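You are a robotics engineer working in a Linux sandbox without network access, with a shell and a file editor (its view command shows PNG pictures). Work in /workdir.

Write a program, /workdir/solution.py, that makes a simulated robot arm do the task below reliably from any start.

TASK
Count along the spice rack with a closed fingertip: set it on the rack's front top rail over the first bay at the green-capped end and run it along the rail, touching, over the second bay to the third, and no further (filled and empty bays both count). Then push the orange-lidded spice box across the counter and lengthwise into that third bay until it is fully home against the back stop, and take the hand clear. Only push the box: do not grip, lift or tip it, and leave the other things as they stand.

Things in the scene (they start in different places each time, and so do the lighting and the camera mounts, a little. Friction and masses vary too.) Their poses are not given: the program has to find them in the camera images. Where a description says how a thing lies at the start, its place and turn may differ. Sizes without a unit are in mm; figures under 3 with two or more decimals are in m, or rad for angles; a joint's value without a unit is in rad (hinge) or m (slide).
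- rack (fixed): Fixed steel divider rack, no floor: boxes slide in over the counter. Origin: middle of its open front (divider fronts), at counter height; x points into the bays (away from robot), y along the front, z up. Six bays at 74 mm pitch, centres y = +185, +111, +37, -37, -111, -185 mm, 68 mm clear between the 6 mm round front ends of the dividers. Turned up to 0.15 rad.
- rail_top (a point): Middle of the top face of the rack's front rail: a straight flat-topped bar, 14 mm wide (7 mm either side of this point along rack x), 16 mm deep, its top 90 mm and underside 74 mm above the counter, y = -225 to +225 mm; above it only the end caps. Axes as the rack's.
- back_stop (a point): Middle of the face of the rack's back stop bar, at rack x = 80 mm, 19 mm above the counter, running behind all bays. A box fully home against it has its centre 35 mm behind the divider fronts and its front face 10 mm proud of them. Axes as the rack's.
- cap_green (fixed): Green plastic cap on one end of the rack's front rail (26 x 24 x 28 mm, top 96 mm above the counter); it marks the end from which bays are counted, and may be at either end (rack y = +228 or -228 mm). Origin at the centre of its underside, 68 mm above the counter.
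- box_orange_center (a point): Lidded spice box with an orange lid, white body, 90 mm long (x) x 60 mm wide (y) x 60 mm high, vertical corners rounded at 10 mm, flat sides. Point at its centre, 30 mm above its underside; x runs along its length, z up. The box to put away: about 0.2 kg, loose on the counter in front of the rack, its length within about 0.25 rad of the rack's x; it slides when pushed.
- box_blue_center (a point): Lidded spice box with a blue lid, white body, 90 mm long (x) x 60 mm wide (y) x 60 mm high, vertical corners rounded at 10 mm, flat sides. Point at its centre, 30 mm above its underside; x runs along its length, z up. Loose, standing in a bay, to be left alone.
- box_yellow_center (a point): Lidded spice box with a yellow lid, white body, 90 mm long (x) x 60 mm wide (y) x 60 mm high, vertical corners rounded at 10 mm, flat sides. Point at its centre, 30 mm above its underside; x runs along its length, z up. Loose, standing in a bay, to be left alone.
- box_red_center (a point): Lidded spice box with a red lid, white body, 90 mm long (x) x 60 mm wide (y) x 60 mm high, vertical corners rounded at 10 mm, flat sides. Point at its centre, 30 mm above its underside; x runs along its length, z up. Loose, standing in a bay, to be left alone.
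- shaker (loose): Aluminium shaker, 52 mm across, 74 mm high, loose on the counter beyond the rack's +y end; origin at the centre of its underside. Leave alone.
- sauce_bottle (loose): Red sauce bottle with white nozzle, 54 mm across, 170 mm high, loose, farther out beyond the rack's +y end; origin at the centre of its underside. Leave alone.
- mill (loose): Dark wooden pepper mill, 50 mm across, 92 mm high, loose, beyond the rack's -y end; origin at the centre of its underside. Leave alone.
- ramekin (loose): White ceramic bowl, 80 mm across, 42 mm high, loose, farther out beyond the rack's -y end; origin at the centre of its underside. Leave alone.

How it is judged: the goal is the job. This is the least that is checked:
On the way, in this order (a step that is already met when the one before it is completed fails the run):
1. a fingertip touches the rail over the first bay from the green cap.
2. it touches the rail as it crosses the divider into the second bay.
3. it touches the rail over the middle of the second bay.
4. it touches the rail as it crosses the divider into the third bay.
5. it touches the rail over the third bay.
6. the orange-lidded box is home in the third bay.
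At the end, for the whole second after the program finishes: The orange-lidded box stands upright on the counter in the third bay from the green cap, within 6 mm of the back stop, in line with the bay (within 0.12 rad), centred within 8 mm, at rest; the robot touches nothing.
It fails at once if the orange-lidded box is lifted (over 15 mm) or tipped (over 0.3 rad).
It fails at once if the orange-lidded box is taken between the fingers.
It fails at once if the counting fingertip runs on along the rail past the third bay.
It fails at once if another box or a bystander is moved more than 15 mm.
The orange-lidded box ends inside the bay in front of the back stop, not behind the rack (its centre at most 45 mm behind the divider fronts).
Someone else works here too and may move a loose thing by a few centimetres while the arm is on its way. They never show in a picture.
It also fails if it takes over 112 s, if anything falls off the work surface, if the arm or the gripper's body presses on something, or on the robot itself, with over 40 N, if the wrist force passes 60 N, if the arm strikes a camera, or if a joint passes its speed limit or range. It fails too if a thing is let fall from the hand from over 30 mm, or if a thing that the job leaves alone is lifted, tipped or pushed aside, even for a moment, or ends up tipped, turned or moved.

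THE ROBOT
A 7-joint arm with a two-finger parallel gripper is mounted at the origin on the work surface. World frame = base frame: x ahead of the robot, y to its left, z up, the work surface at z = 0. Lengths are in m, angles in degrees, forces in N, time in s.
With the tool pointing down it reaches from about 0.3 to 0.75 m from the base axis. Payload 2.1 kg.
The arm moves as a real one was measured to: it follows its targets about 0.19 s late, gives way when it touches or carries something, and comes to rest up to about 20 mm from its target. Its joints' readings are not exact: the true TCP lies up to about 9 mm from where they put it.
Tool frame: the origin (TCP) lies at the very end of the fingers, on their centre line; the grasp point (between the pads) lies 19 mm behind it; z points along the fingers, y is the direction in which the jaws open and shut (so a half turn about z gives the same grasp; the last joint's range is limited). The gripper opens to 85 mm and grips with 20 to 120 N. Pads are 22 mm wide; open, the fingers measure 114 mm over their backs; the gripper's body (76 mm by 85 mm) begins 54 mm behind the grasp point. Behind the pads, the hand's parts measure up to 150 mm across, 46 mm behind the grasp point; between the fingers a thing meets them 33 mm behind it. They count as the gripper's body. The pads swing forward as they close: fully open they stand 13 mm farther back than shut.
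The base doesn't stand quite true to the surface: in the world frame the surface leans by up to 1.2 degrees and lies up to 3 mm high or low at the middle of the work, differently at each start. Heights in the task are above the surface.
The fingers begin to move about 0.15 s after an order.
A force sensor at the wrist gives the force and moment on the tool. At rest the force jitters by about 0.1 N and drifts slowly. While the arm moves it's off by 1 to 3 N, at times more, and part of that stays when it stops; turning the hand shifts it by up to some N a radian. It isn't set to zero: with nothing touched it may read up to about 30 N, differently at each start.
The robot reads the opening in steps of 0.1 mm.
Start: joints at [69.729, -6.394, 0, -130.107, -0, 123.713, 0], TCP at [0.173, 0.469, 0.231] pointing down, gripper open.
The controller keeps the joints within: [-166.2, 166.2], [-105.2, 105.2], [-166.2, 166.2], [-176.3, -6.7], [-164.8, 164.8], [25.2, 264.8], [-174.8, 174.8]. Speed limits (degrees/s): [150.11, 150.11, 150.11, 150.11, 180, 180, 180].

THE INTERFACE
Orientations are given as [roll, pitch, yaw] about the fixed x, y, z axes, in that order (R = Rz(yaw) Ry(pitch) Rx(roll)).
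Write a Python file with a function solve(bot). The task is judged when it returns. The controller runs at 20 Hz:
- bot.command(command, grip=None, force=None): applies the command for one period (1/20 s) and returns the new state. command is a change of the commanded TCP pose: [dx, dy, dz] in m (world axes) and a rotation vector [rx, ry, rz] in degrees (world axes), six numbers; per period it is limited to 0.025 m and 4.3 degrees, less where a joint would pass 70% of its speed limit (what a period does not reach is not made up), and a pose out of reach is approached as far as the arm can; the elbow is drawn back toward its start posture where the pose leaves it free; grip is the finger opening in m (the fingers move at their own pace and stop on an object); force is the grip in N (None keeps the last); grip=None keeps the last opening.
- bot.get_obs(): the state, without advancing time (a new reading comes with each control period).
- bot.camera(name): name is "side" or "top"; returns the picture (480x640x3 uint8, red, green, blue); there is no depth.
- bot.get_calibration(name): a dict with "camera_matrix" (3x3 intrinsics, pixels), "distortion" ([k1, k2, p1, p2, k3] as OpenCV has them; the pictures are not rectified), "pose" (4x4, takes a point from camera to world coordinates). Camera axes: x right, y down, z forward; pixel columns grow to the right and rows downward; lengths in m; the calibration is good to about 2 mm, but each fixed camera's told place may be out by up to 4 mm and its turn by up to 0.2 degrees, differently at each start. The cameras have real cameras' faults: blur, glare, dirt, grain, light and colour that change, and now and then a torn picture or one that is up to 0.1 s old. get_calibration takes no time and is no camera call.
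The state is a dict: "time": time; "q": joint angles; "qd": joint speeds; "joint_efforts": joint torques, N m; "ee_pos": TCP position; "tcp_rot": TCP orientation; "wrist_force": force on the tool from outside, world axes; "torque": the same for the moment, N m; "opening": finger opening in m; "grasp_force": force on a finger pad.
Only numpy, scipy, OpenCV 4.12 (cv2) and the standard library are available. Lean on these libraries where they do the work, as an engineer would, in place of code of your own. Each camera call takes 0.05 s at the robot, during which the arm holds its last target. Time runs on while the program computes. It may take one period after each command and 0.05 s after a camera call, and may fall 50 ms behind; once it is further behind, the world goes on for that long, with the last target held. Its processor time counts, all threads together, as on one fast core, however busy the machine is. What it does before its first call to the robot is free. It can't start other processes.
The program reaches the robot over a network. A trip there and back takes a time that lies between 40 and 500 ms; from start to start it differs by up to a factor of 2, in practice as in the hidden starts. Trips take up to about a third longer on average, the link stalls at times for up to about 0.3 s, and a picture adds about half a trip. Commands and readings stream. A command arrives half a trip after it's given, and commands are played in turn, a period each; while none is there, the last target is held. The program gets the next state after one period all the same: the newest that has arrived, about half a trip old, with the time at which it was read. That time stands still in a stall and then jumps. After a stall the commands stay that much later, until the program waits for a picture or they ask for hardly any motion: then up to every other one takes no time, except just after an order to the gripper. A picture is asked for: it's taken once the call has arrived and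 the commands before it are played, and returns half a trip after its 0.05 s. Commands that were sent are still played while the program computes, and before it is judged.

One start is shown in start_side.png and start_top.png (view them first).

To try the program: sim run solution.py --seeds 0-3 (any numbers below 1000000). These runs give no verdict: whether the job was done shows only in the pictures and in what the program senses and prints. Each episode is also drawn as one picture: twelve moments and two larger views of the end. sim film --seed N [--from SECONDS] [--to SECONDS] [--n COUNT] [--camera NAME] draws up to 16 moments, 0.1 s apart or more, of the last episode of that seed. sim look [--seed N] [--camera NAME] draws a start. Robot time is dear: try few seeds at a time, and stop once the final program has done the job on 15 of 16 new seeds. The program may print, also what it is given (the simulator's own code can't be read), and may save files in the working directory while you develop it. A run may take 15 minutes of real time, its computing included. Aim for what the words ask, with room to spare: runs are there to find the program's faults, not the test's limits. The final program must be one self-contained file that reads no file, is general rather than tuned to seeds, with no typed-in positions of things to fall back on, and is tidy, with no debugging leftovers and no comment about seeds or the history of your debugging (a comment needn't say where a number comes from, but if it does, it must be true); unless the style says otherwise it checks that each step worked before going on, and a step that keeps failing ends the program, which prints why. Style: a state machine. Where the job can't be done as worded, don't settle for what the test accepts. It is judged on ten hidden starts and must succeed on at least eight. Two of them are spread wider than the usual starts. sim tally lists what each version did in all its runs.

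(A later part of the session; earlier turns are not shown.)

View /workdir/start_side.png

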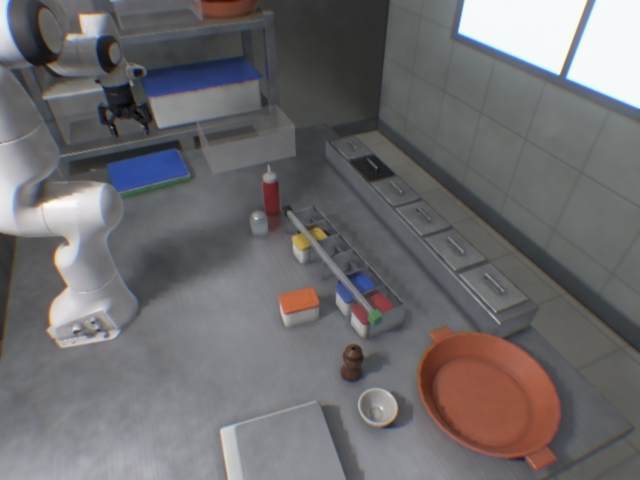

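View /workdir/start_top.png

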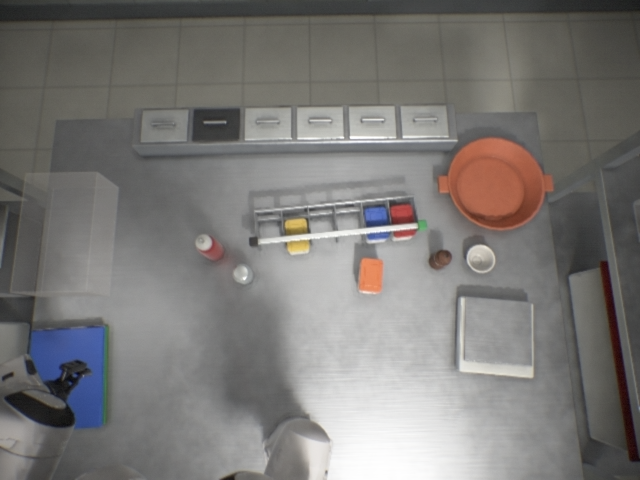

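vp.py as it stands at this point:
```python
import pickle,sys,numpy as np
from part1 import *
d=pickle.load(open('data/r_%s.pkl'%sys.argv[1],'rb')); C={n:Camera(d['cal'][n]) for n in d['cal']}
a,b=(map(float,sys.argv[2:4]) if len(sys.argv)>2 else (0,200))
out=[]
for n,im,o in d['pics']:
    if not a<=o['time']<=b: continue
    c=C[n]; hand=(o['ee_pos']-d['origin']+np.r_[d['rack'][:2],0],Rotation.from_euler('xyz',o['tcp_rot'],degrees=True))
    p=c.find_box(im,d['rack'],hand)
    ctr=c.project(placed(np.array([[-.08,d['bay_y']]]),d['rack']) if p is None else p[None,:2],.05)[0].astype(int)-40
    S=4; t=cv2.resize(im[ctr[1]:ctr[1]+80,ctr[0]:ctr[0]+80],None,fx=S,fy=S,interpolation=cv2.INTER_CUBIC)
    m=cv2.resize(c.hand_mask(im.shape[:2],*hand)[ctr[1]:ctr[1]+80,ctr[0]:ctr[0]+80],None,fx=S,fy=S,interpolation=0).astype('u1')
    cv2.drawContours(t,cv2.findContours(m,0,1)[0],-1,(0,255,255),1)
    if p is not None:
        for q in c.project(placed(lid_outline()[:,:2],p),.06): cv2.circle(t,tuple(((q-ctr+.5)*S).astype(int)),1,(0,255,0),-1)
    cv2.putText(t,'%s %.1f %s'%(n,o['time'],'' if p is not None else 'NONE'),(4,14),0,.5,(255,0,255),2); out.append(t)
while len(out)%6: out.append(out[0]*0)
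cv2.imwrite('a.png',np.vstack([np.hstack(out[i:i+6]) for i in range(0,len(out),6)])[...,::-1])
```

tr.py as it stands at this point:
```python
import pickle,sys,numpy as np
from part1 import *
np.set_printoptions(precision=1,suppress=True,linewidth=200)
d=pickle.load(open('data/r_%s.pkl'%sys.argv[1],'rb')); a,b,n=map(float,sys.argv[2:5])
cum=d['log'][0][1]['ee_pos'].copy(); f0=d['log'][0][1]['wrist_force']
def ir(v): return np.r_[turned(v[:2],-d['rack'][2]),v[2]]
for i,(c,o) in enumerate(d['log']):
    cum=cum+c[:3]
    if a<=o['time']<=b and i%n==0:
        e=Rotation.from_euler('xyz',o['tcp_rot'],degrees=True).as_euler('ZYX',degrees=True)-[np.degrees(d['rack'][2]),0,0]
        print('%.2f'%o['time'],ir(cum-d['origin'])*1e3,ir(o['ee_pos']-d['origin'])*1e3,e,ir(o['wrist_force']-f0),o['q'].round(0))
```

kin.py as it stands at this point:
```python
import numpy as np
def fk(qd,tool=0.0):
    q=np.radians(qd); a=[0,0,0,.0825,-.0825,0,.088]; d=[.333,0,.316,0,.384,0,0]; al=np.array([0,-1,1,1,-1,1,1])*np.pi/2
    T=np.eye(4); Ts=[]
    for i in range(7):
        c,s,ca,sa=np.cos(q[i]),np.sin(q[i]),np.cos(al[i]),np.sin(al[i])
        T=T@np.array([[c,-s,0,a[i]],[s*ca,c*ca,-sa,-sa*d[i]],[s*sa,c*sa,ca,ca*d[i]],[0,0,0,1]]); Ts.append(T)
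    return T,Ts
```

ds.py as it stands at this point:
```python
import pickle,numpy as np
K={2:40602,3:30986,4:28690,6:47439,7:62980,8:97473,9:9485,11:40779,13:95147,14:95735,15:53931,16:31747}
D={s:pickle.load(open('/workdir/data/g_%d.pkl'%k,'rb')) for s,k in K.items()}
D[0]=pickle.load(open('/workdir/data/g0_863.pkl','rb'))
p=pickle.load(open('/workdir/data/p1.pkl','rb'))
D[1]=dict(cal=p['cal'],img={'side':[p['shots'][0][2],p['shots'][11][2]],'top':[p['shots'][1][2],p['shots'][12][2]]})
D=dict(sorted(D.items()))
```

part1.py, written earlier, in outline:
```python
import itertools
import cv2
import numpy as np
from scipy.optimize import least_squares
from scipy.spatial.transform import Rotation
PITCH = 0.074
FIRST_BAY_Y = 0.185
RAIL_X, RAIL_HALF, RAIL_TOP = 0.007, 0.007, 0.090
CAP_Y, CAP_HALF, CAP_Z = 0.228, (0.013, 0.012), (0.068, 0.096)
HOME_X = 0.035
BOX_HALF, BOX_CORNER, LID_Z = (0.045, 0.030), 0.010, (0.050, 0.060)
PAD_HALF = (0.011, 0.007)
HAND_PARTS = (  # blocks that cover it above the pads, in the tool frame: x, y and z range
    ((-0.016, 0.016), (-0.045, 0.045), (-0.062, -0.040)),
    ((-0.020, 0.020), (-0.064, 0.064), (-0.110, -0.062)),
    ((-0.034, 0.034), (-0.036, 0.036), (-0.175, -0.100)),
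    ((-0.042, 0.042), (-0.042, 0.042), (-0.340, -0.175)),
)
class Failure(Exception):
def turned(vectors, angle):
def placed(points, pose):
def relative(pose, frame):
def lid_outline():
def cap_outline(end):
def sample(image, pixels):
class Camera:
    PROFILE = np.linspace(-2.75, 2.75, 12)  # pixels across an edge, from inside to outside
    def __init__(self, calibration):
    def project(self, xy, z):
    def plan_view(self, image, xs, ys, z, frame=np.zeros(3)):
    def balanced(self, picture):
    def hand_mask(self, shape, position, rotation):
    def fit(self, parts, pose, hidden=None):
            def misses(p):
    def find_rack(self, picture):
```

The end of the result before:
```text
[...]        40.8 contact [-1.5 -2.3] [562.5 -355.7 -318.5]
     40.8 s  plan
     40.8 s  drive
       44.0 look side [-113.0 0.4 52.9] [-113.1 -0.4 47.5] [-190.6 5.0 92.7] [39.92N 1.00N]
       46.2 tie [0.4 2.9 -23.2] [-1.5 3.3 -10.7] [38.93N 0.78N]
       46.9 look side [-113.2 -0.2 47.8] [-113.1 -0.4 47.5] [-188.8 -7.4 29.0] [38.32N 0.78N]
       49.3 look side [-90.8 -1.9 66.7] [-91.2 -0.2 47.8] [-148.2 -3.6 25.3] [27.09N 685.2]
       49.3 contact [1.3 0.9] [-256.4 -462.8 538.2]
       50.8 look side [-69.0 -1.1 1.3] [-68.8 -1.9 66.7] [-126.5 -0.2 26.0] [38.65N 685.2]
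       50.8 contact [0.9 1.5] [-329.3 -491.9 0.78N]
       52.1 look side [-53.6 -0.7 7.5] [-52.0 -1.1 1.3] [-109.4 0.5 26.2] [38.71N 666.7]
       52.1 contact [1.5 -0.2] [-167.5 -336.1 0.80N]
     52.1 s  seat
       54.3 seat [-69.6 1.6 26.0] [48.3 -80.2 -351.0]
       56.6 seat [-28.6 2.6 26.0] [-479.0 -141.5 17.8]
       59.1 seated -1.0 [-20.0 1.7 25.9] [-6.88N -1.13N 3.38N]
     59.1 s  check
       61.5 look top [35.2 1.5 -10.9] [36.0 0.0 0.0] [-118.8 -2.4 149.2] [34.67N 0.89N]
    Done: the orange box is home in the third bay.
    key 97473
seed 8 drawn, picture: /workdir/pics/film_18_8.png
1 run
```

```bash
cd /workdir; python3 vp.py 97473; cp a.png b.png; python3 vp.py 40779; python3 tr.py 40779 55 77 8
```

View /workdir/a.png

View /workdir/b.png

View /workdir/pics/film_17_11.png

```text
55.55 [-115.9  -37.4   22.1] [-112.5   -1.6   27.8] [  90.1  -28.4 -179.6] [-0.2 -0.3  0.2] [ 141.  -32. -151. -129. -152.  209.   59.]
55.88 [-115.9  -43.7   68.9] [-112.4   -2.2   27.7] [  90.1  -28.3 -179.6] [-0.1  0.1  0. ] [ 141.  -32. -151. -129. -152.  209.   59.]
56.34 [-119.2  -41.4   93.9] [-112.1  -18.5   45.3] [  90.3  -28.6 -179.4] [ 0.3 -0.4 -1.2] [ 139.  -30. -152. -129. -152.  212.   57.]
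56.68 [-140.2  -26.7   91.3] [-104.2  -19.    99.3] [ 90.7 -27.8 178.8] [0.3 0.1 1.1] [ 137.  -21. -149. -129. -151.  217.   61.]
57.13 [-169.    -6.4   87.7] [-128.    -5.5   95.5] [  70.7  -23.7 -174.8] [ 0.3 -0.7  0.2] [ 137.  -16. -145. -136. -151.  212.   82.]
57.52 [-191.7    9.5   84.9] [-155.    13.9   93.9] [  46.7  -14.7 -172.9] [-0.3  0.3  0.7] [ 149.   -8. -146. -140. -158.  208.  124.]
57.94 [-196.7   13.1   84.3] [-193.6   17.7   96.4] [  22.1   -8.1 -172.6] [-0.2 -0.4 -0.2] [ 166.   -2. -154. -144. -165.  208.  164.]
58.87 [-195.4   18.1   72.6] [-201.9    4.8  100.8] [  11.6   -7.8 -174.1] [-0.2 -0.1  0.2] [ 134.    4. -122. -147. -162.  208.  173.]
59.26 [-191.6   33.1   37.6] [-206.7    6.5   94.7] [  11.6   -6.9 -174.6] [-0.9  0.2  0.6] [ 116.    4. -104. -147. -161.  208.  173.]
59.66 [-188.7   44.6   10.9] [-204.6   22.6   74. ] [   6.1   -5.6 -174.9] [-0.4 -0.4  0.7] [  88.   12.  -75. -147. -147.  208.  166.]
60.07 [-178.3   45.2    9.4] [-200.9   31.4   40. ] [   1.3   -4.1 -179.1] [-0.1  0.6 -0. ] [  81.   23.  -66. -144. -134.  209.  163.]
60.39 [-170.5   45.2    9.4] [-197.3   30.2   30.7] [  0.4  -3.7 179.1] [-0.4  0.2  0.1] [  80.   28.  -66. -143. -132.  211.  162.]
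61.88 [-169.    46.2    9. ] [-181.2   30.2   30.5] [  0.3  -4.  179.3] [-0.4  0.1  0.4] [  78.   30.  -66. -141. -129.  213.  159.]
62.25 [-158.3   52.6    5.6] [-181.1   30.7   30.4] [  0.3  -4.  179.4] [-0.4 -0.1  0.3] [  78.   30.  -66. -141. -129.  213.  159.]
62.67 [-150.7   54.1    4.8] [-172.1   35.7   30.2] [ -0.   -4.  179.9] [-0.8  0.4  0.7] [  77.   32.  -65. -139. -127.  214.  158.]
63.07 [-134.1   53.5    4.8] [-165.9   37.8   28.2] [ -0.1  -3.8 179.8] [-1.4 -0.3  0.8] [  76.   33.  -64. -138. -126.  215.  157.]
63.98 [-132.3   53.3    4.7] [-145.1   36.7   28. ] [ -0.   -4.5 179.8] [-0.8 -0.2  0.8] [  73.   35.  -63. -135. -125.  216.  156.]
64.38 [-114.7   51.6    3.1] [-145.1   36.7   28. ] [ -0.   -4.5 179.8] [-1.  -0.3  0.7] [  73.   35.  -63. -135. -125.  216.  156.]
64.81 [-111.7   51.3    2.8] [-132.7   36.5   27.7] [  -0.1   -4.9 -179.9] [-1.5  0.3  1. ] [  71.   36.  -62. -134. -125.  216.  155.]
66.28 [-100.7   51.2    2.8] [-123.3   34.5   26. ] [  0.   -5.1 179.9] [-1.  -0.3  0.8] [  69.   37.  -61. -132. -125.  217.  155.]
67.14 [-98.6  51.3   2.8] [-112.4   34.4   26. ] [ -0.1  -5.6 180. ] [-0.9 -0.3  0.8] [  68.   37.  -61. -130. -124.  217.  155.]
67.53 [-86.   51.7   2.8] [-112.    34.6   26. ] [ -0.1  -5.6 180. ] [-1.  -0.3  0.3] [  68.   37.  -61. -130. -124.  217.  155.]
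67.97 [-69.8  52.2   2.8] [-101.5   35.    26.1] [  -0.1   -6.1 -180. ] [-0.5  0.1 -0.2] [  66.   38.  -60. -129. -124.  217.  155.]
68.32 [-59.5  52.5   2.8] [-87.4  35.2  26.2] [  -0.1   -6.6 -180. ] [-0.8  0.2  0. ] [  65.   39.  -60. -126. -124.  218.  155.]
68.76 [-59.   52.5   2.8] [-73.5  35.5  26.2] [  0.  -7. 180.] [-1.1  0.   0.6] [  63.   41.  -59. -124. -124.  219.  155.]
69.13 [-58.8  52.5   2.8] [-71.1  35.8  26.1] [  0.1  -7.1 180. ] [-0.8 -0.3  0.9] [  63.   41.  -59. -124. -124.  219.  155.]
69.58 [-50.4  52.5   2.8] [-71.1  36.   25.9] [  0.1  -7.  180. ] [-1.  -0.4  0.9] [  63.   41.  -59. -124. -124.  219.  155.]
69.96 [-34.9  52.4   2.8] [-66.1  36.2  25.9] [   0.1   -7.3 -179.9] [-0.8 -0.6  0. ] [  62.   41.  -58. -123. -124.  219.  155.]
70.33 [-21.   52.4   2.7] [-52.8  35.4  26. ] [   0.2   -7.8 -180. ] [-0.8 -0.2 -0.1] [  61.   42.  -58. -121. -124.  220.  155.]
70.78 [-16.9  52.4   2.7] [-35.9  35.3  26.1] [  0.3  -8.4 180. ] [-0.9  0.2  0.6] [  59.   44.  -57. -118. -124.  220.  155.]
71.16 [-16.9  52.4   2.7] [-29.3  35.4  26.1] [  0.5  -8.6 180. ] [-1.2 -0.1  1. ] [  58.   45.  -57. -116. -124.  221.  155.]
71.58 [-13.4  52.4   2.7] [-29.1  35.5  26. ] [  0.5  -8.6 180. ] [-1.2 -0.3  0.9] [  58.   45.  -57. -116. -124.  221.  155.]
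71.94 [-9.4 52.4  2.7] [-26.8  35.9  26. ] [   0.5   -8.7 -180. ] [-1.  -0.   0.7] [  58.   45.  -57. -116. -124.  221.  155.]
72.38 [-5.4 52.4  2.7] [-23.7  35.8  26. ] [   0.6   -8.5 -179.9] [-2.2 -0.3  1.1] [  57.   45.  -57. -115. -124.  222.  155.]
72.77 [-1.4 52.4  2.7] [-23.7  35.8  26.1] [   0.6   -8.  -179.7] [-3.4 -0.6  2. ] [  57.   46.  -57. -115. -124.  222.  155.]
73.13 [ 2.6 52.4  2.7] [-23.6  35.8  26.2] [   0.6   -7.6 -179.5] [-4.9 -1.1  3.1] [  56.   46.  -56. -114. -124.  223.  155.]
73.54 [ 5.1 52.4  2.7] [-23.5  35.8  26.3] [   0.6   -7.  -179.3] [-6.5 -1.6  3.9] [  56.   46.  -56. -113. -124.  224.  155.]
73.93 [ 4.2 52.4  2.8] [-23.5  35.8  26.4] [   0.6   -6.5 -179.1] [-7.8 -1.6  4.7] [  55.   47.  -56. -113. -124.  225.  155.]
74.37 [-31.4  52.4   7.2] [-23.5  35.8  26.4] [   0.6   -6.4 -179.1] [-7.9 -2.   5.2] [  55.   47.  -56. -113. -124.  225.  155.]
74.76 [-52.8  52.7  33.4] [-28.2  37.3  23.1] [   0.9   -6.8 -179.6] [ 0.2  0.1 -0.2] [  56.   46.  -56. -114. -124.  224.  155.]
75.17 [-99.8  53.6 100.9] [-49.7  38.4  34.2] [  1.3  -7.1 179.8] [-0.5 -0.  -0.7] [  61.   43.  -59. -119. -125.  222.  155.]
75.58 [-117.7   53.9  126.6] [-85.5  39.5 106.1] [  1.3  -9.9 178.5] [-0.9 -0.1 -0.2] [  80.   35.  -74. -126. -135.  223.  164.]
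```

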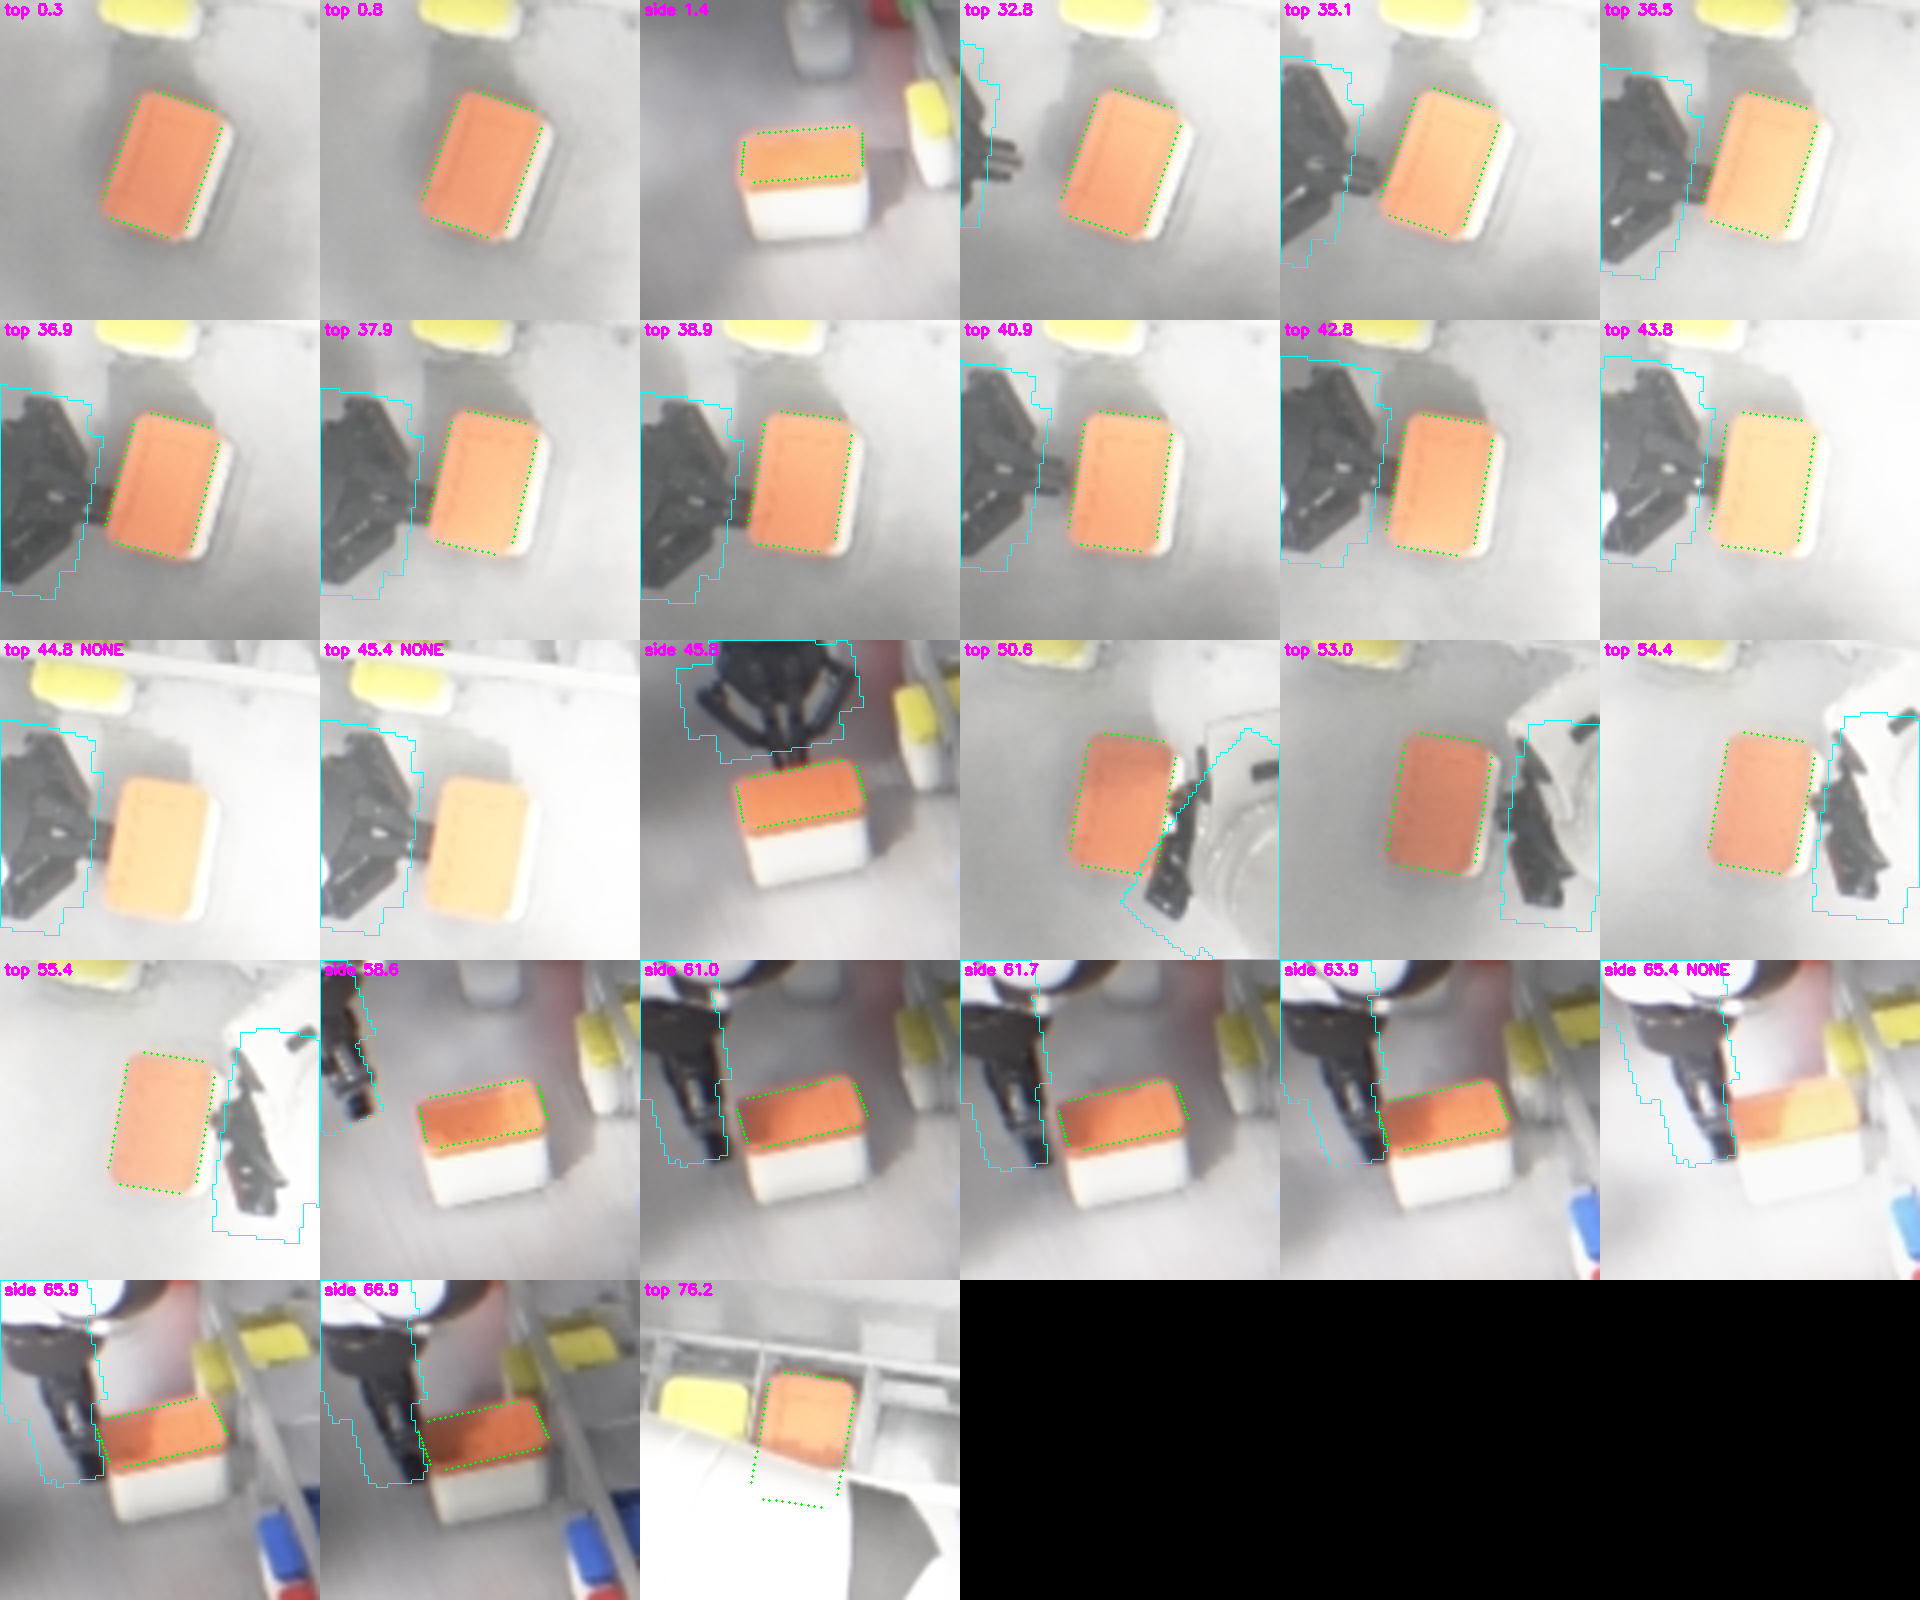

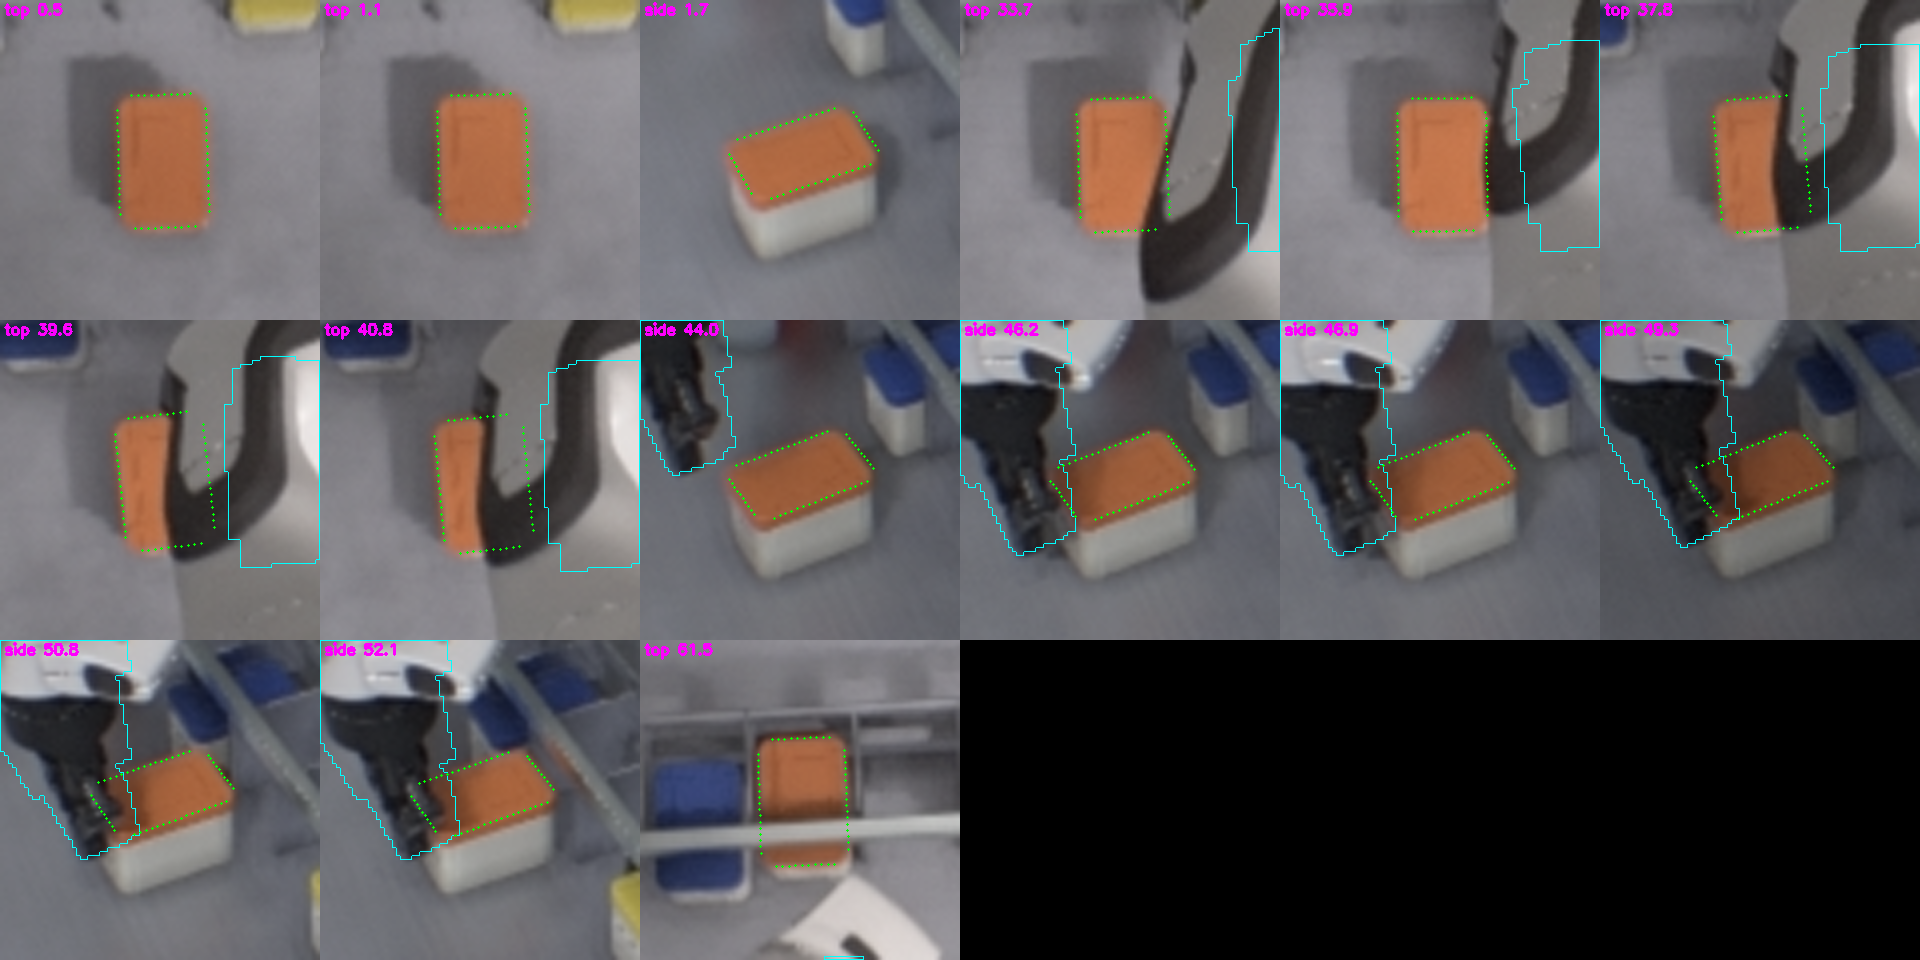

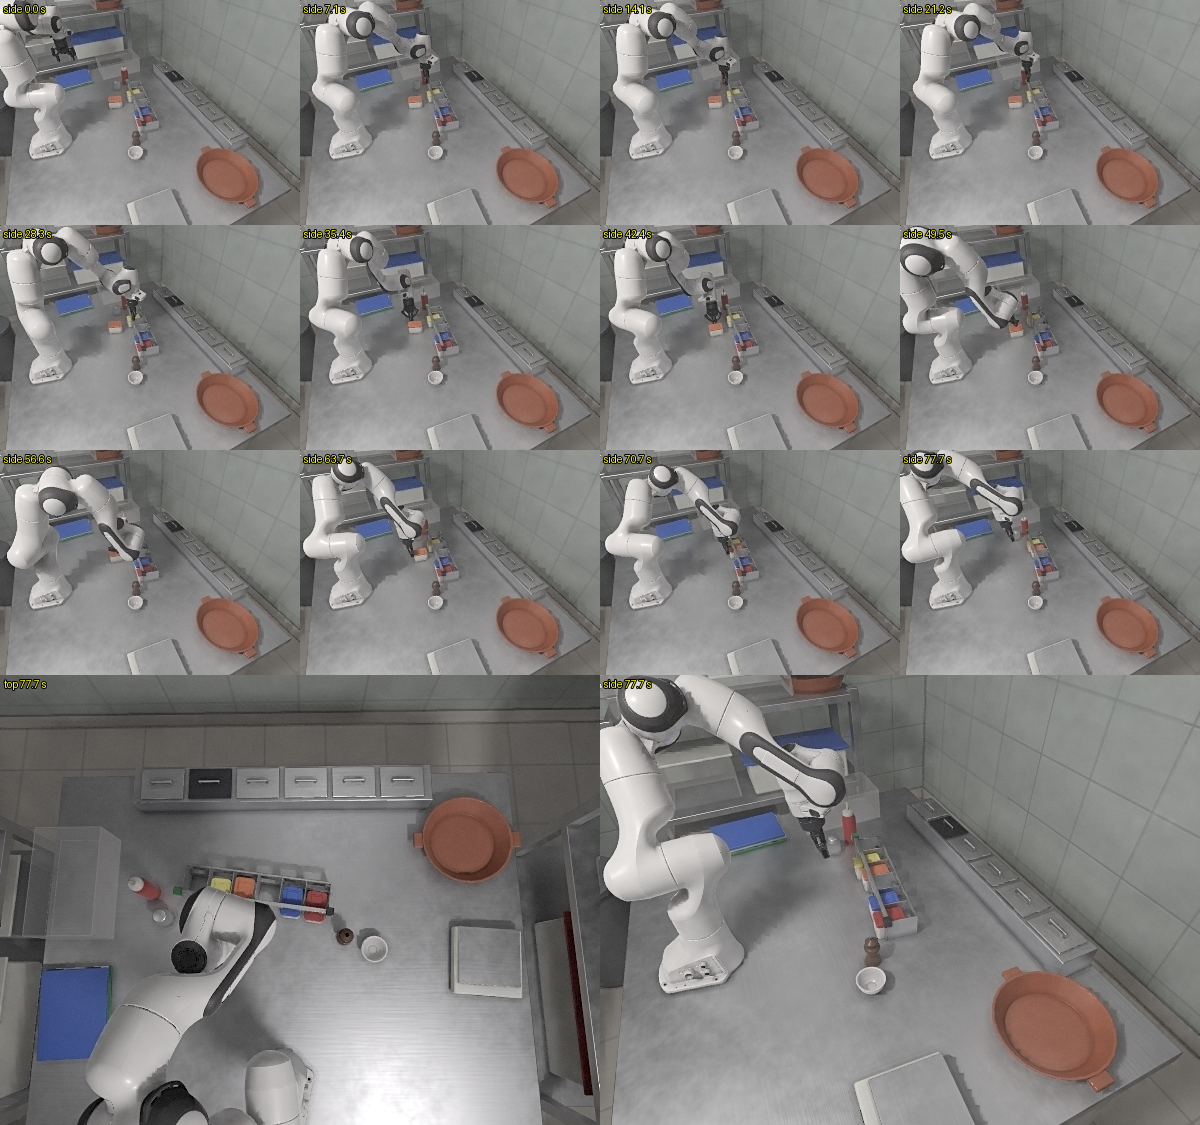

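```bash
cd /workdir; python3 tr.py 97473 28 62 10; python3 - <<'E'
import pickle,numpy as np
d=pickle.load(open('/workdir/data/r_97473.pkl','rb'))
for c,o in d['log']:
    s=np.abs(o['qd'])/[150,150,150,150,180,180,180]
    if s.max()>.55: print(round(o['time'],2),s.round(2),o['q'].round(0))
E
```

```text
28.17 [-3.2 29.1 81.7] [ 6.9 66.6 89.9] [ -0.6   0.7 179.3] [0.2 6.6 7.1] [   9.   13.   -2. -129.   -0.  141.    3.]
28.59 [-3.1 16.8 81.7] [ 6.7 51.8 90. ] [ -0.5   0.7 179.3] [0.5 7.  7. ] [   8.   13.   -2. -129.   -0.  141.    1.]
29.16 [-3.1 16.8 81.7] [ 6.5 32.7 90. ] [ -0.6   0.7 179.3] [0.1 6.6 7.4] [   6.   13.   -2. -129.   -0.  141.   -1.]
29.65 [  3.2  27.5 107.9] [ 6.4 31.3 90. ] [ -0.6   0.7 179.3] [0.1 7.  7.2] [   6.   13.   -2. -129.   -0.  141.   -1.]
30.09 [ -5.1  21.  127.8] [ 6.5 30.  90.2] [ -0.7   0.7 179.3] [-0.2  2.   1.2] [   6.   13.   -2. -129.   -0.  141.   -1.]
30.66 [-72.3 -53.7 127.8] [ 11.8  33.7 123.5] [ -0.5   0.  179.6] [0.5 0.9 0.2] [   5.    9.   -2. -128.   -0.  137.   -1.]
31.16 [-109.4  -95.1  127.7] [-41.8 -31.7 120.2] [ -1.3   2.1 179.6] [ 0.3  0.7 -0.3] [   0.    4.   -5. -135.   -0.  137.   -7.]
31.67 [-109.4  -95.1  118.7] [-103.7  -93.8  124.3] [ -1.5   2.1 179.9] [-0.4  0.2  0. ] [  -5.   -3.   -8. -144.   -2.  139.  -15.]
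32.16 [-109.4  -95.1  103.3] [-106.1  -93.7  119.1] [  13.    -1.6 -177.2] [-0.2  0.3 -0.4] [  -6.   -4.   -9. -146.    4.  142.  -36.]
32.67 [-109.3  -95.1   93.2] [-115.1  -94.7  107.1] [  50.2  -15.4 -174.8] [-0.4  0.6  0.9] [  -6.   -2.  -15. -147.   25.  141.  -96.]
33.84 [-109.2  -95.    88.2] [-112.2  -95.9   88.7] [  88.6  -26.1 -179.7] [ 0.2 -0.1 -0.2] [ -14.    8.  -11. -136.   31.  127. -141.]
34.34 [-107.8  -93.6   42. ] [-113.5  -94.4   85.2] [  89.   -26.5 -179.6] [ 0.5 -0.1  0.3] [ -15.    8.  -10. -136.   31.  127. -141.]
34.84 [-107.5  -85.5   30.2] [-117.1  -89.6   42.4] [  90.   -28.9 -179.1] [-0.   0.4 -0.2] [ -18.   15.   -7. -135.   34.  129. -147.]
35.33 [-107.5  -75.3   30.2] [-112.6  -83.6   29.2] [  90.7  -29.6 -179.2] [-0.2 -0.1 -0. ] [ -21.   17.   -4. -134.   35.  130. -147.]
36.34 [-110.   -66.5   27.2] [-108.   -75.3   28.9] [  91.5  -29.8 -179.8] [ 0.2  0.1 -0.2] [ -22.   17.   -1. -134.   35.  130. -147.]
36.83 [-109.1  -45.4   27.2] [-109.3  -66.5   20.2] [ 90.8 -28.1 179.9] [ 0.1 -0.5 -0.7] [ -22.   17.    1. -137.   36.  134. -146.]
37.91 [-109.   -41.9   27.3] [-108.4  -44.    21.4] [ 90.7 -28.1 179.8] [ 0.2 -0.4 -0.5] [ -22.   16.    4. -139.   37.  136. -145.]
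38.38 [-109.3  -21.5   30. ] [-108.3  -43.    21.4] [ 90.6 -28.1 179.8] [ 0.3 -0.8 -0.4] [ -22.   16.    4. -139.   37.  136. -145.]
38.82 [-109.4   -7.8   31.9] [-108.   -30.4   22.7] [ 90.3 -28.2 179.8] [ 0.5 -0.7 -0.3] [ -22.   15.    6. -140.   38.  137. -144.]
39.80 [-111.1    1.3   31.2] [-109.   -10.3   26.7] [ 89.9 -28.3 179.9] [ 0.2 -0.5 -0.6] [ -22.   14.    7. -142.   39.  138. -143.]
40.98 [-111.1  -16.7   31.2] [-110.2   -1.    26.6] [ 90. -28. 180.] [ 0.5 -0.5 -0.3] [ -21.   13.    8. -143.   40.  139. -142.]
41.50 [-111.1  -16.7  104.6] [-111.3   -7.7   26.2] [  89.1  -27.9 -180. ] [ 0.4 -0.1 -0.3] [ -21.   13.    7. -143.   40.  139. -142.]
42.04 [-129.9   -4.9  102.4] [-102.5  -16.7   94.9] [ 89.4 -27.3 178.7] [0.8 0.7 1. ] [ -21.    3.    6. -143.   35.  131. -137.]
42.52 [-167.1   18.5   98. ] [-117.5  -14.2   96.2] [  76.5  -24.9 -176.8] [-0.1 -1.3 -0.4] [ -21.   -0.    6. -147.   35.  134. -124.]
43.04 [-194.3   35.6   94.8] [-150.8   18.7   93.2] [  38.4  -12.4 -173.3] [ 0.1  0.5 -0.7] [ -18.  -12.   15. -161.   33.  149.  -76.]
44.08 [-196.5   36.6   92.7] [-190.7   41.4   92.7] [  -0.1   -2.  -179.9] [0.  0.6 0.3] [ -26.  -22.   35. -167.   25.  149.  -18.]
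44.58 [-199.4   31.9   51.4] [-192.7   40.8   91.3] [  -0.2   -1.7 -179.9] [ 0.4  0.6 -0. ] [ -26.  -22.   35. -168.   25.  149.  -18.]
45.02 [-199.5   29.3   27.9] [-200.3   32.6   62.9] [ -0.3  -1.7 178.9] [-0.5  0.4  0.5] [ -29.  -16.   38. -169.   22.  156.  -17.]
45.58 [-183.1   29.3   27.9] [-204.   30.   28.] [ -0.4  -1.1 179.3] [-0.2  0.5 -0.3] [ -35.   -7.   41. -170.   15.  165.  -13.]
47.04 [-181.5   29.7   27.6] [-188.8   29.7   29. ] [ -0.4  -1.8 179.1] [ 0.2  0.6 -0.2] [ -38.   -5.   43. -168.   10.  166.   -9.]
47.55 [-166.5   33.6   25.3] [-188.2   29.7   29.1] [ -0.3  -1.8 179. ] [-0.1  0.6 -0.3] [ -38.   -5.   43. -168.   10.  166.   -9.]
48.03 [-154.1   34.9   24.9] [-177.4   31.2   28.5] [ -0.   -3.  179.1] [-0.1  0.1  0. ] [ -39.   -3.   43. -167.    6.  167.   -6.]
48.52 [-141.8   35.6   24.9] [-168.    35.1   26.2] [  0.2  -3.5 179.5] [-0.5  0.6  0.2] [ -39.   -1.   43. -166.    2.  168.   -3.]
49.67 [-127.1   37.7   25.4] [-148.1   33.6   25.3] [ -0.   -4.2 179.7] [-0.4  0.5  0.1] [ -35.    2.   36. -163.   -6.  169.    2.]
50.16 [-119.8   38.8   25.6] [-135.4   35.4   26.8] [  0.   -4.9 179.7] [-0.3  0.5 -0.2] [ -31.    3.   32. -161.   -9.  169.    5.]
51.31 [-102.8   39.7   25.6] [-126.3   36.7   26. ] [  0.1  -5.2 179.8] [-0.5  0.5  0.1] [ -25.    4.   26. -160.   -9.  169.    5.]
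52.41 [-99.6  39.7  25.6] [-109.4   37.4   26.2] [  0.2  -5.9 179.9] [-0.4  0.4  0.5] [ -19.    6.   20. -157.   -9.  169.    5.]
52.91 [-81.7  40.1  25.5] [-106.4   37.2   26.2] [  0.3  -6.  179.7] [-0.3  0.5 -0.5] [ -16.    6.   18. -157.   -9.  169.    5.]
53.41 [-64.7  40.4  25.5] [-91.3  37.5  26.2] [  0.3  -6.7 179.8] [-0.7  0.4  0.5] [ -13.    8.   15. -155.   -9.  169.    5.]
53.90 [-62.6  40.4  25.5] [-75.7  37.9  26.1] [  0.2  -7.3 179.9] [-0.4 -0.1 -0.2] [ -11.   10.   12. -152.   -9.  169.    5.]
54.40 [-62.1  40.4  25.5] [-69.6  38.7  26. ] [ -0.4  -7.5 180. ] [-0.5  0.3  0.5] [  -9.   10.   11. -151.   -8.  169.    5.]
54.91 [-47.5  40.2  25.4] [-69.3  39.1  25.9] [  -1.1   -7.5 -179.9] [-0.6  0.3  0.3] [  -7.   10.    9. -151.   -7.  169.    5.]
55.39 [-28.   40.   25.4] [-60.7  39.9  26.2] [  -1.3   -7.9 -179.9] [-0.7  0.6 -0.2] [  -5.   11.    8. -150.   -6.  169.    5.]
55.91 [-22.   40.   25.4] [-39.6  39.6  26.2] [  -1.1   -8.8 -179.8] [-0.7  0.8 -0.5] [  -4.   13.    7. -147.   -6.  169.    4.]
56.38 [-22.   40.   25.4] [-28.8  39.6  26. ] [  -1.1   -9.3 -179.8] [-0.7  0.4  0.5] [  -3.   14.    6. -145.   -5.  169.    4.]
56.91 [-19.   40.   25.4] [-28.5  39.6  26. ] [  -1.1   -9.3 -179.8] [-0.9  0.4  0.7] [  -2.   14.    5. -145.   -4.  169.    3.]
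57.41 [-14.   40.   25.4] [-27.3  39.7  26. ] [  -1.1   -9.4 -179.8] [-0.4  0.1 -0.2] [  -1.   14.    5. -145.   -4.  169.    3.]
57.88 [-9.  40.  25.4] [-21.8  39.7  25.9] [  -1.1   -9.6 -179.7] [-0.4  0.1  0. ] [  -1.   15.    4. -144.   -3.  169.    2.]
58.41 [-4.  40.  25.4] [-20.4  39.7  25.8] [  -1.1   -9.7 -179.7] [-4.7  0.3  3.3] [  -0.   15.    4. -144.   -3.  169.    2.]
58.90 [-2.5 40.  25.4] [-20.1  38.9  25.9] [  -1.1   -9.6 -179.8] [-6.6 -0.1  3.8] [   0.   15.    3. -144.   -3.  169.    2.]
59.40 [-30.5  40.   28.9] [-20.   38.5  26. ] [  -1.1   -9.3 -179.8] [-7.5 -0.   4.4] [   0.   15.    3. -144.   -2.  168.    2.]
59.82 [-60.   39.4  56.1] [-20.3  38.5  25.8] [  -1.1   -9.3 -179.8] [-4.  -0.   4.3] [   1.   15.    3. -144.   -2.  168.    1.]
60.41 [-115.    37.6  137.1] [-42.5  38.8  30. ] [  -1.    -9.3 -179.7] [ 0.7  0.5 -1.1] [   1.   12.    3. -148.   -1.  169.    0.]
32.21 [0.   0.   0.07 0.03 0.22 0.03 0.58] [  -6.   -4.  -10. -147.    6.  143.  -41.]
32.27 [0.   0.   0.07 0.03 0.24 0.01 0.63] [  -6.   -4.  -10. -147.    8.  143.  -47.]
32.32 [0.   0.   0.08 0.02 0.25 0.   0.66] [  -6.   -4.  -11. -147.   11.  143.  -53.]
32.38 [0.   0.   0.08 0.02 0.25 0.   0.68] [  -6.   -4.  -12. -147.   13.  143.  -60.]
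32.42 [0.   0.01 0.08 0.01 0.25 0.   0.69] [  -6.   -4.  -12. -147.   15.  143.  -66.]
32.48 [0.   0.03 0.08 0.   0.24 0.   0.69] [  -6.   -4.  -13. -147.   18.  143.  -72.]
32.49 [0.   0.03 0.08 0.   0.24 0.01 0.69] [  -6.   -4.  -13. -147.   18.  143.  -75.]
32.54 [0.   0.04 0.07 0.   0.22 0.04 0.68] [  -6.   -3.  -14. -147.   20.  143.  -81.]
32.59 [0.   0.05 0.07 0.01 0.2  0.08 0.66] [  -6.   -3.  -14. -147.   22.  142.  -87.]
32.67 [0.03 0.07 0.04 0.05 0.16 0.12 0.62] [  -6.   -2.  -15. -147.   25.  141.  -96.]
32.73 [0.05 0.09 0.02 0.08 0.14 0.14 0.58] [  -6.   -2.  -15. -146.   26.  139. -102.]
32.77 [0.06 0.1  0.01 0.1  0.11 0.15 0.55] [  -6.   -1.  -15. -146.   28.  138. -107.]
42.92 [0.01 0.17 0.17 0.19 0.05 0.14 0.61] [ -18.   -9.   11. -158.   35.  146.  -91.]
42.97 [0.   0.16 0.18 0.18 0.08 0.12 0.64] [ -18.  -10.   12. -159.   34.  147.  -85.]
43.04 [0.   0.16 0.2  0.16 0.11 0.09 0.67] [ -18.  -12.   15. -161.   33.  149.  -76.]
43.09 [0.02 0.15 0.22 0.14 0.11 0.07 0.68] [ -18.  -13.   16. -162.   32.  149.  -70.]
43.14 [0.05 0.14 0.24 0.12 0.11 0.04 0.67] [ -18.  -14.   18. -163.   31.  150.  -64.]
43.14 [0.05 0.14 0.24 0.12 0.11 0.04 0.67] [ -18.  -14.   18. -163.   31.  150.  -64.]
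43.17 [0.06 0.14 0.25 0.11 0.11 0.03 0.66] [ -18.  -15.   19. -163.   31.  150.  -61.]
43.22 [0.08 0.13 0.26 0.1  0.11 0.   0.63] [ -19.  -16.   21. -164.   30.  150.  -55.]
```

```bash
cd /workdir; python3 -c "
import numpy as np
from kin import *
from scipy.optimize import least_squares
from scipy.spatial.transform import Rotation as R
def ik(p,yaw,tilt):
    Rd=R.from_euler('ZYX',[yaw,-tilt,180],degrees=True)
    def f(v):
        T,_=fk([v[0],v[1],0,*v[2:]]); return np.r_[T[:3,3]+.2804*T[:3,2]-p,.3*(R.from_matrix(T[:3,:3])*Rd.inv()).as_rotvec()]
    return least_squares(f,[0,10,-140,30*np.sign(yaw),140,-yaw]).x.round(0)
for x in (.35,.40,.50):
  for y in (-.2,-.05,.08):
    for ry in (-12,12):
      print(x,y,ry,[ik([x,y,.026],90+ry,t) for t in (24,30,36)], ik([x,y+.1,.026],-90+ry,28))
"
```

```text
0.35 -0.2 -12 [array([ -39.,   11., -145.,   34.,  139., -146.]), array([ -42.,   14., -141.,   36.,  133., -150.]), array([ -45.,   17., -137.,   38.,  126., -153.])] [  -4.    5. -155.  -52.  144.  145.]
0.35 -0.2 12 [array([ -37.,   14., -138.,   21.,  132., -156.]), array([ -39.,   18., -134.,   22.,  125., -159.]), array([ -41.,   22., -129.,   23.,  118., -161.])] [  -8.    1. -161.  -76.  153.  141.]
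0.35 -0.05 -12 [array([ -17.,    2., -159.,   50.,  148., -141.]), array([ -22.,    4., -156.,   54.,  142., -148.]), array([ -26.,    7., -154.,   55.,  136., -153.])] [  20.    8. -150.  -35.  136.  153.]
0.35 -0.05 12 [array([ -18.,    6., -153.,   34.,  141., -150.]), array([ -21.,    9., -149.,   36.,  134., -154.]), array([ -25.,   12., -145.,   37.,  128., -157.])] [  20.    4. -157.  -53.  144.  146.]
0.35 0.08 -12 [array([   8.,    0., -162.,   69.,  156., -136.]), array([   3.,    2., -161.,   74.,  150., -145.]), array([  -2.,    3., -160.,   77.,  144., -152.])] [  37.   15. -138.  -23.  129.  157.]
0.35 0.08 12 [array([   4.,    3., -157.,   48.,  147., -142.]), array([  -1.,    6., -155.,   51.,  141., -148.]), array([  -5.,    8., -152.,   53.,  135., -153.])] [  39.   11. -145.  -37.  136.  149.]
0.4 -0.2 -12 [array([ -35.,   16., -137.,   34.,  138., -142.]), array([ -38.,   18., -134.,   37.,  132., -146.]), array([ -41.,   21., -131.,   39.,  125., -150.])] [  -3.   10. -147.  -49.  142.  142.]
0.4 -0.2 12 [array([ -34.,   19., -131.,   22.,  130., -153.]), array([ -36.,   23., -126.,   23.,  123., -155.]), array([ -38.,   27., -121.,   25.,  116., -157.])] [  -7.    7. -153.  -70.  152.  137.]
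0.4 -0.05 -12 [array([ -15.,    8., -151.,   48.,  147., -137.]), array([ -19.,   10., -149.,   53.,  141., -144.]), array([ -23.,   12., -147.,   55.,  135., -149.])] [  18.   13. -142.  -35.  134.  149.]
0.4 -0.05 12 [array([ -16.,   11., -144.,   33.,  139., -146.]), array([ -19.,   14., -141.,   35.,  132., -151.]), array([ -22.,   17., -137.,   37.,  126., -154.])] [  18.    9. -149.  -51.  143.  142.]
0.4 0.08 -12 [array([   6.,    6., -154.,   63.,  154., -131.]), array([   2.,    7., -153.,   70.,  149., -141.]), array([  -2.,    9., -152.,   74.,  143., -148.])] [  34.   20. -130.  -24.  127.  154.]
0.4 0.08 12 [array([   3.,    9., -148.,   44.,  145., -139.]), array([  -1.,   11., -146.,   48.,  139., -145.]), array([  -5.,   14., -144.,   50.,  133., -150.])] [  35.   16. -138.  -38.  135.  145.]
0.5 -0.2 -12 [array([ -30.,   26., -121.,   33.,  134., -133.]), array([ -32.,   28., -118.,   37.,  128., -138.]), array([ -35.,   30., -115.,   40.,  123., -142.])] [  -2.   22. -129.  -42.  137.  135.]
0.5 -0.2 12 [array([ -29.,   30., -113.,   22.,  124., -146.]), array([ -31.,   33., -107.,   24.,  117., -149.]), array([ -33.,   37., -102.,   26.,  110., -150.])] [  -4.   18. -137.  -60.  149.  127.]
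0.5 -0.05 -12 [array([ -13.,   19., -134.,   43.,  144., -128.]), array([ -16.,   20., -132.,   49.,  139., -135.]), array([ -19.,   22., -130.,   53.,  133., -141.])] [  16.   24. -123.  -32.  129.  142.]
0.5 -0.05 12 [array([ -14.,   23., -126.,   30.,  133., -140.]), array([ -17.,   25., -122.,   33.,  127., -144.]), array([ -19.,   28., -118.,   36.,  121., -147.])] [  15.   20. -133.  -47.  140.  133.]
0.5 0.08 -12 [array([   4.,   17., -137.,   53.,  150., -122.]), array([   1.,   18., -136.,   61.,  146., -131.]), array([  -2.,   19., -136.,   66.,  141., -139.])] [  29.   31. -112.  -25.  121.  147.]
0.5 0.08 12 [array([   1.,   21., -130.,   38.,  139., -132.]), array([  -2.,   22., -128.,   42.,  134., -138.]), array([  -5.,   25., -125.,   46.,  128., -142.])] [  30.   26. -122.  -37.  132.  136.]
```

```bash
cd /workdir; cat > nb.py <<'E'
from ds import *
from part1 import *
np.set_printoptions(precision=1,suppress=True,linewidth=200)
for s,d in D.items():
    c=Camera(d['cal']['top']); im=d['img']['top'][0]; rack,end=c.find_rack(im); r,g,b=c.balanced(im)
    out=[]
    for m in (r-np.maximum(g,b)*1.2-2*np.maximum(g-b,0),np.minimum(r,g)-b-np.maximum(r-g,0),b-r):
        xs=np.arange(-.06,.09,.001); ys=np.arange(-.22,.22,.001)
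        v=c.plan_view(m,xs,ys,.06,rack)[0]; p=cv2.blur(v[70:120].mean(0)[None],(51,1))[0]; j=p.argmax()
        prof=v[:,j-15:j+15].mean(1); k=np.nonzero(prof>.5*prof[80:110].mean())[0]
        out.append((ys[j]*1e3,xs[k[-1]]*1e3-90))
    print(s,np.array(sorted(out)).ravel())
E
python3 nb.py
```

```text
0 [-186.  -23. -112.  -18.  112.  -22.]
1 [-183.  -22. -111.  -19.  111.  -13.]
2 [-186.  -18. -113.  -16.  110.  -16.]
3 [-187.  -13. -112.  -17.  109.  -19.]
4 [-182.  -12. -110.  -11.  112.  -14.]
6 [-186.  -23. -109.  -23.  112.  -12.]
7 [-185.  -23. -112.  -17.  112.  -19.]
8 [-186.  -22. -111.  -16.  111.  -22.]
9 [-184.  -11. -112.  -14.  110.  -14.]
11 [-184.  -23. -110.  -17.  110.  -20.]
13 [-186.  -16. -112.  -24.  110.  -19.]
14 [-184.  -13. -110.  -17.  111.  -16.]
15 [-184.  -13. -110.  -22.  111.  -12.]
16 [-184.  -22. -111.  -24.  113.  -17.]
```

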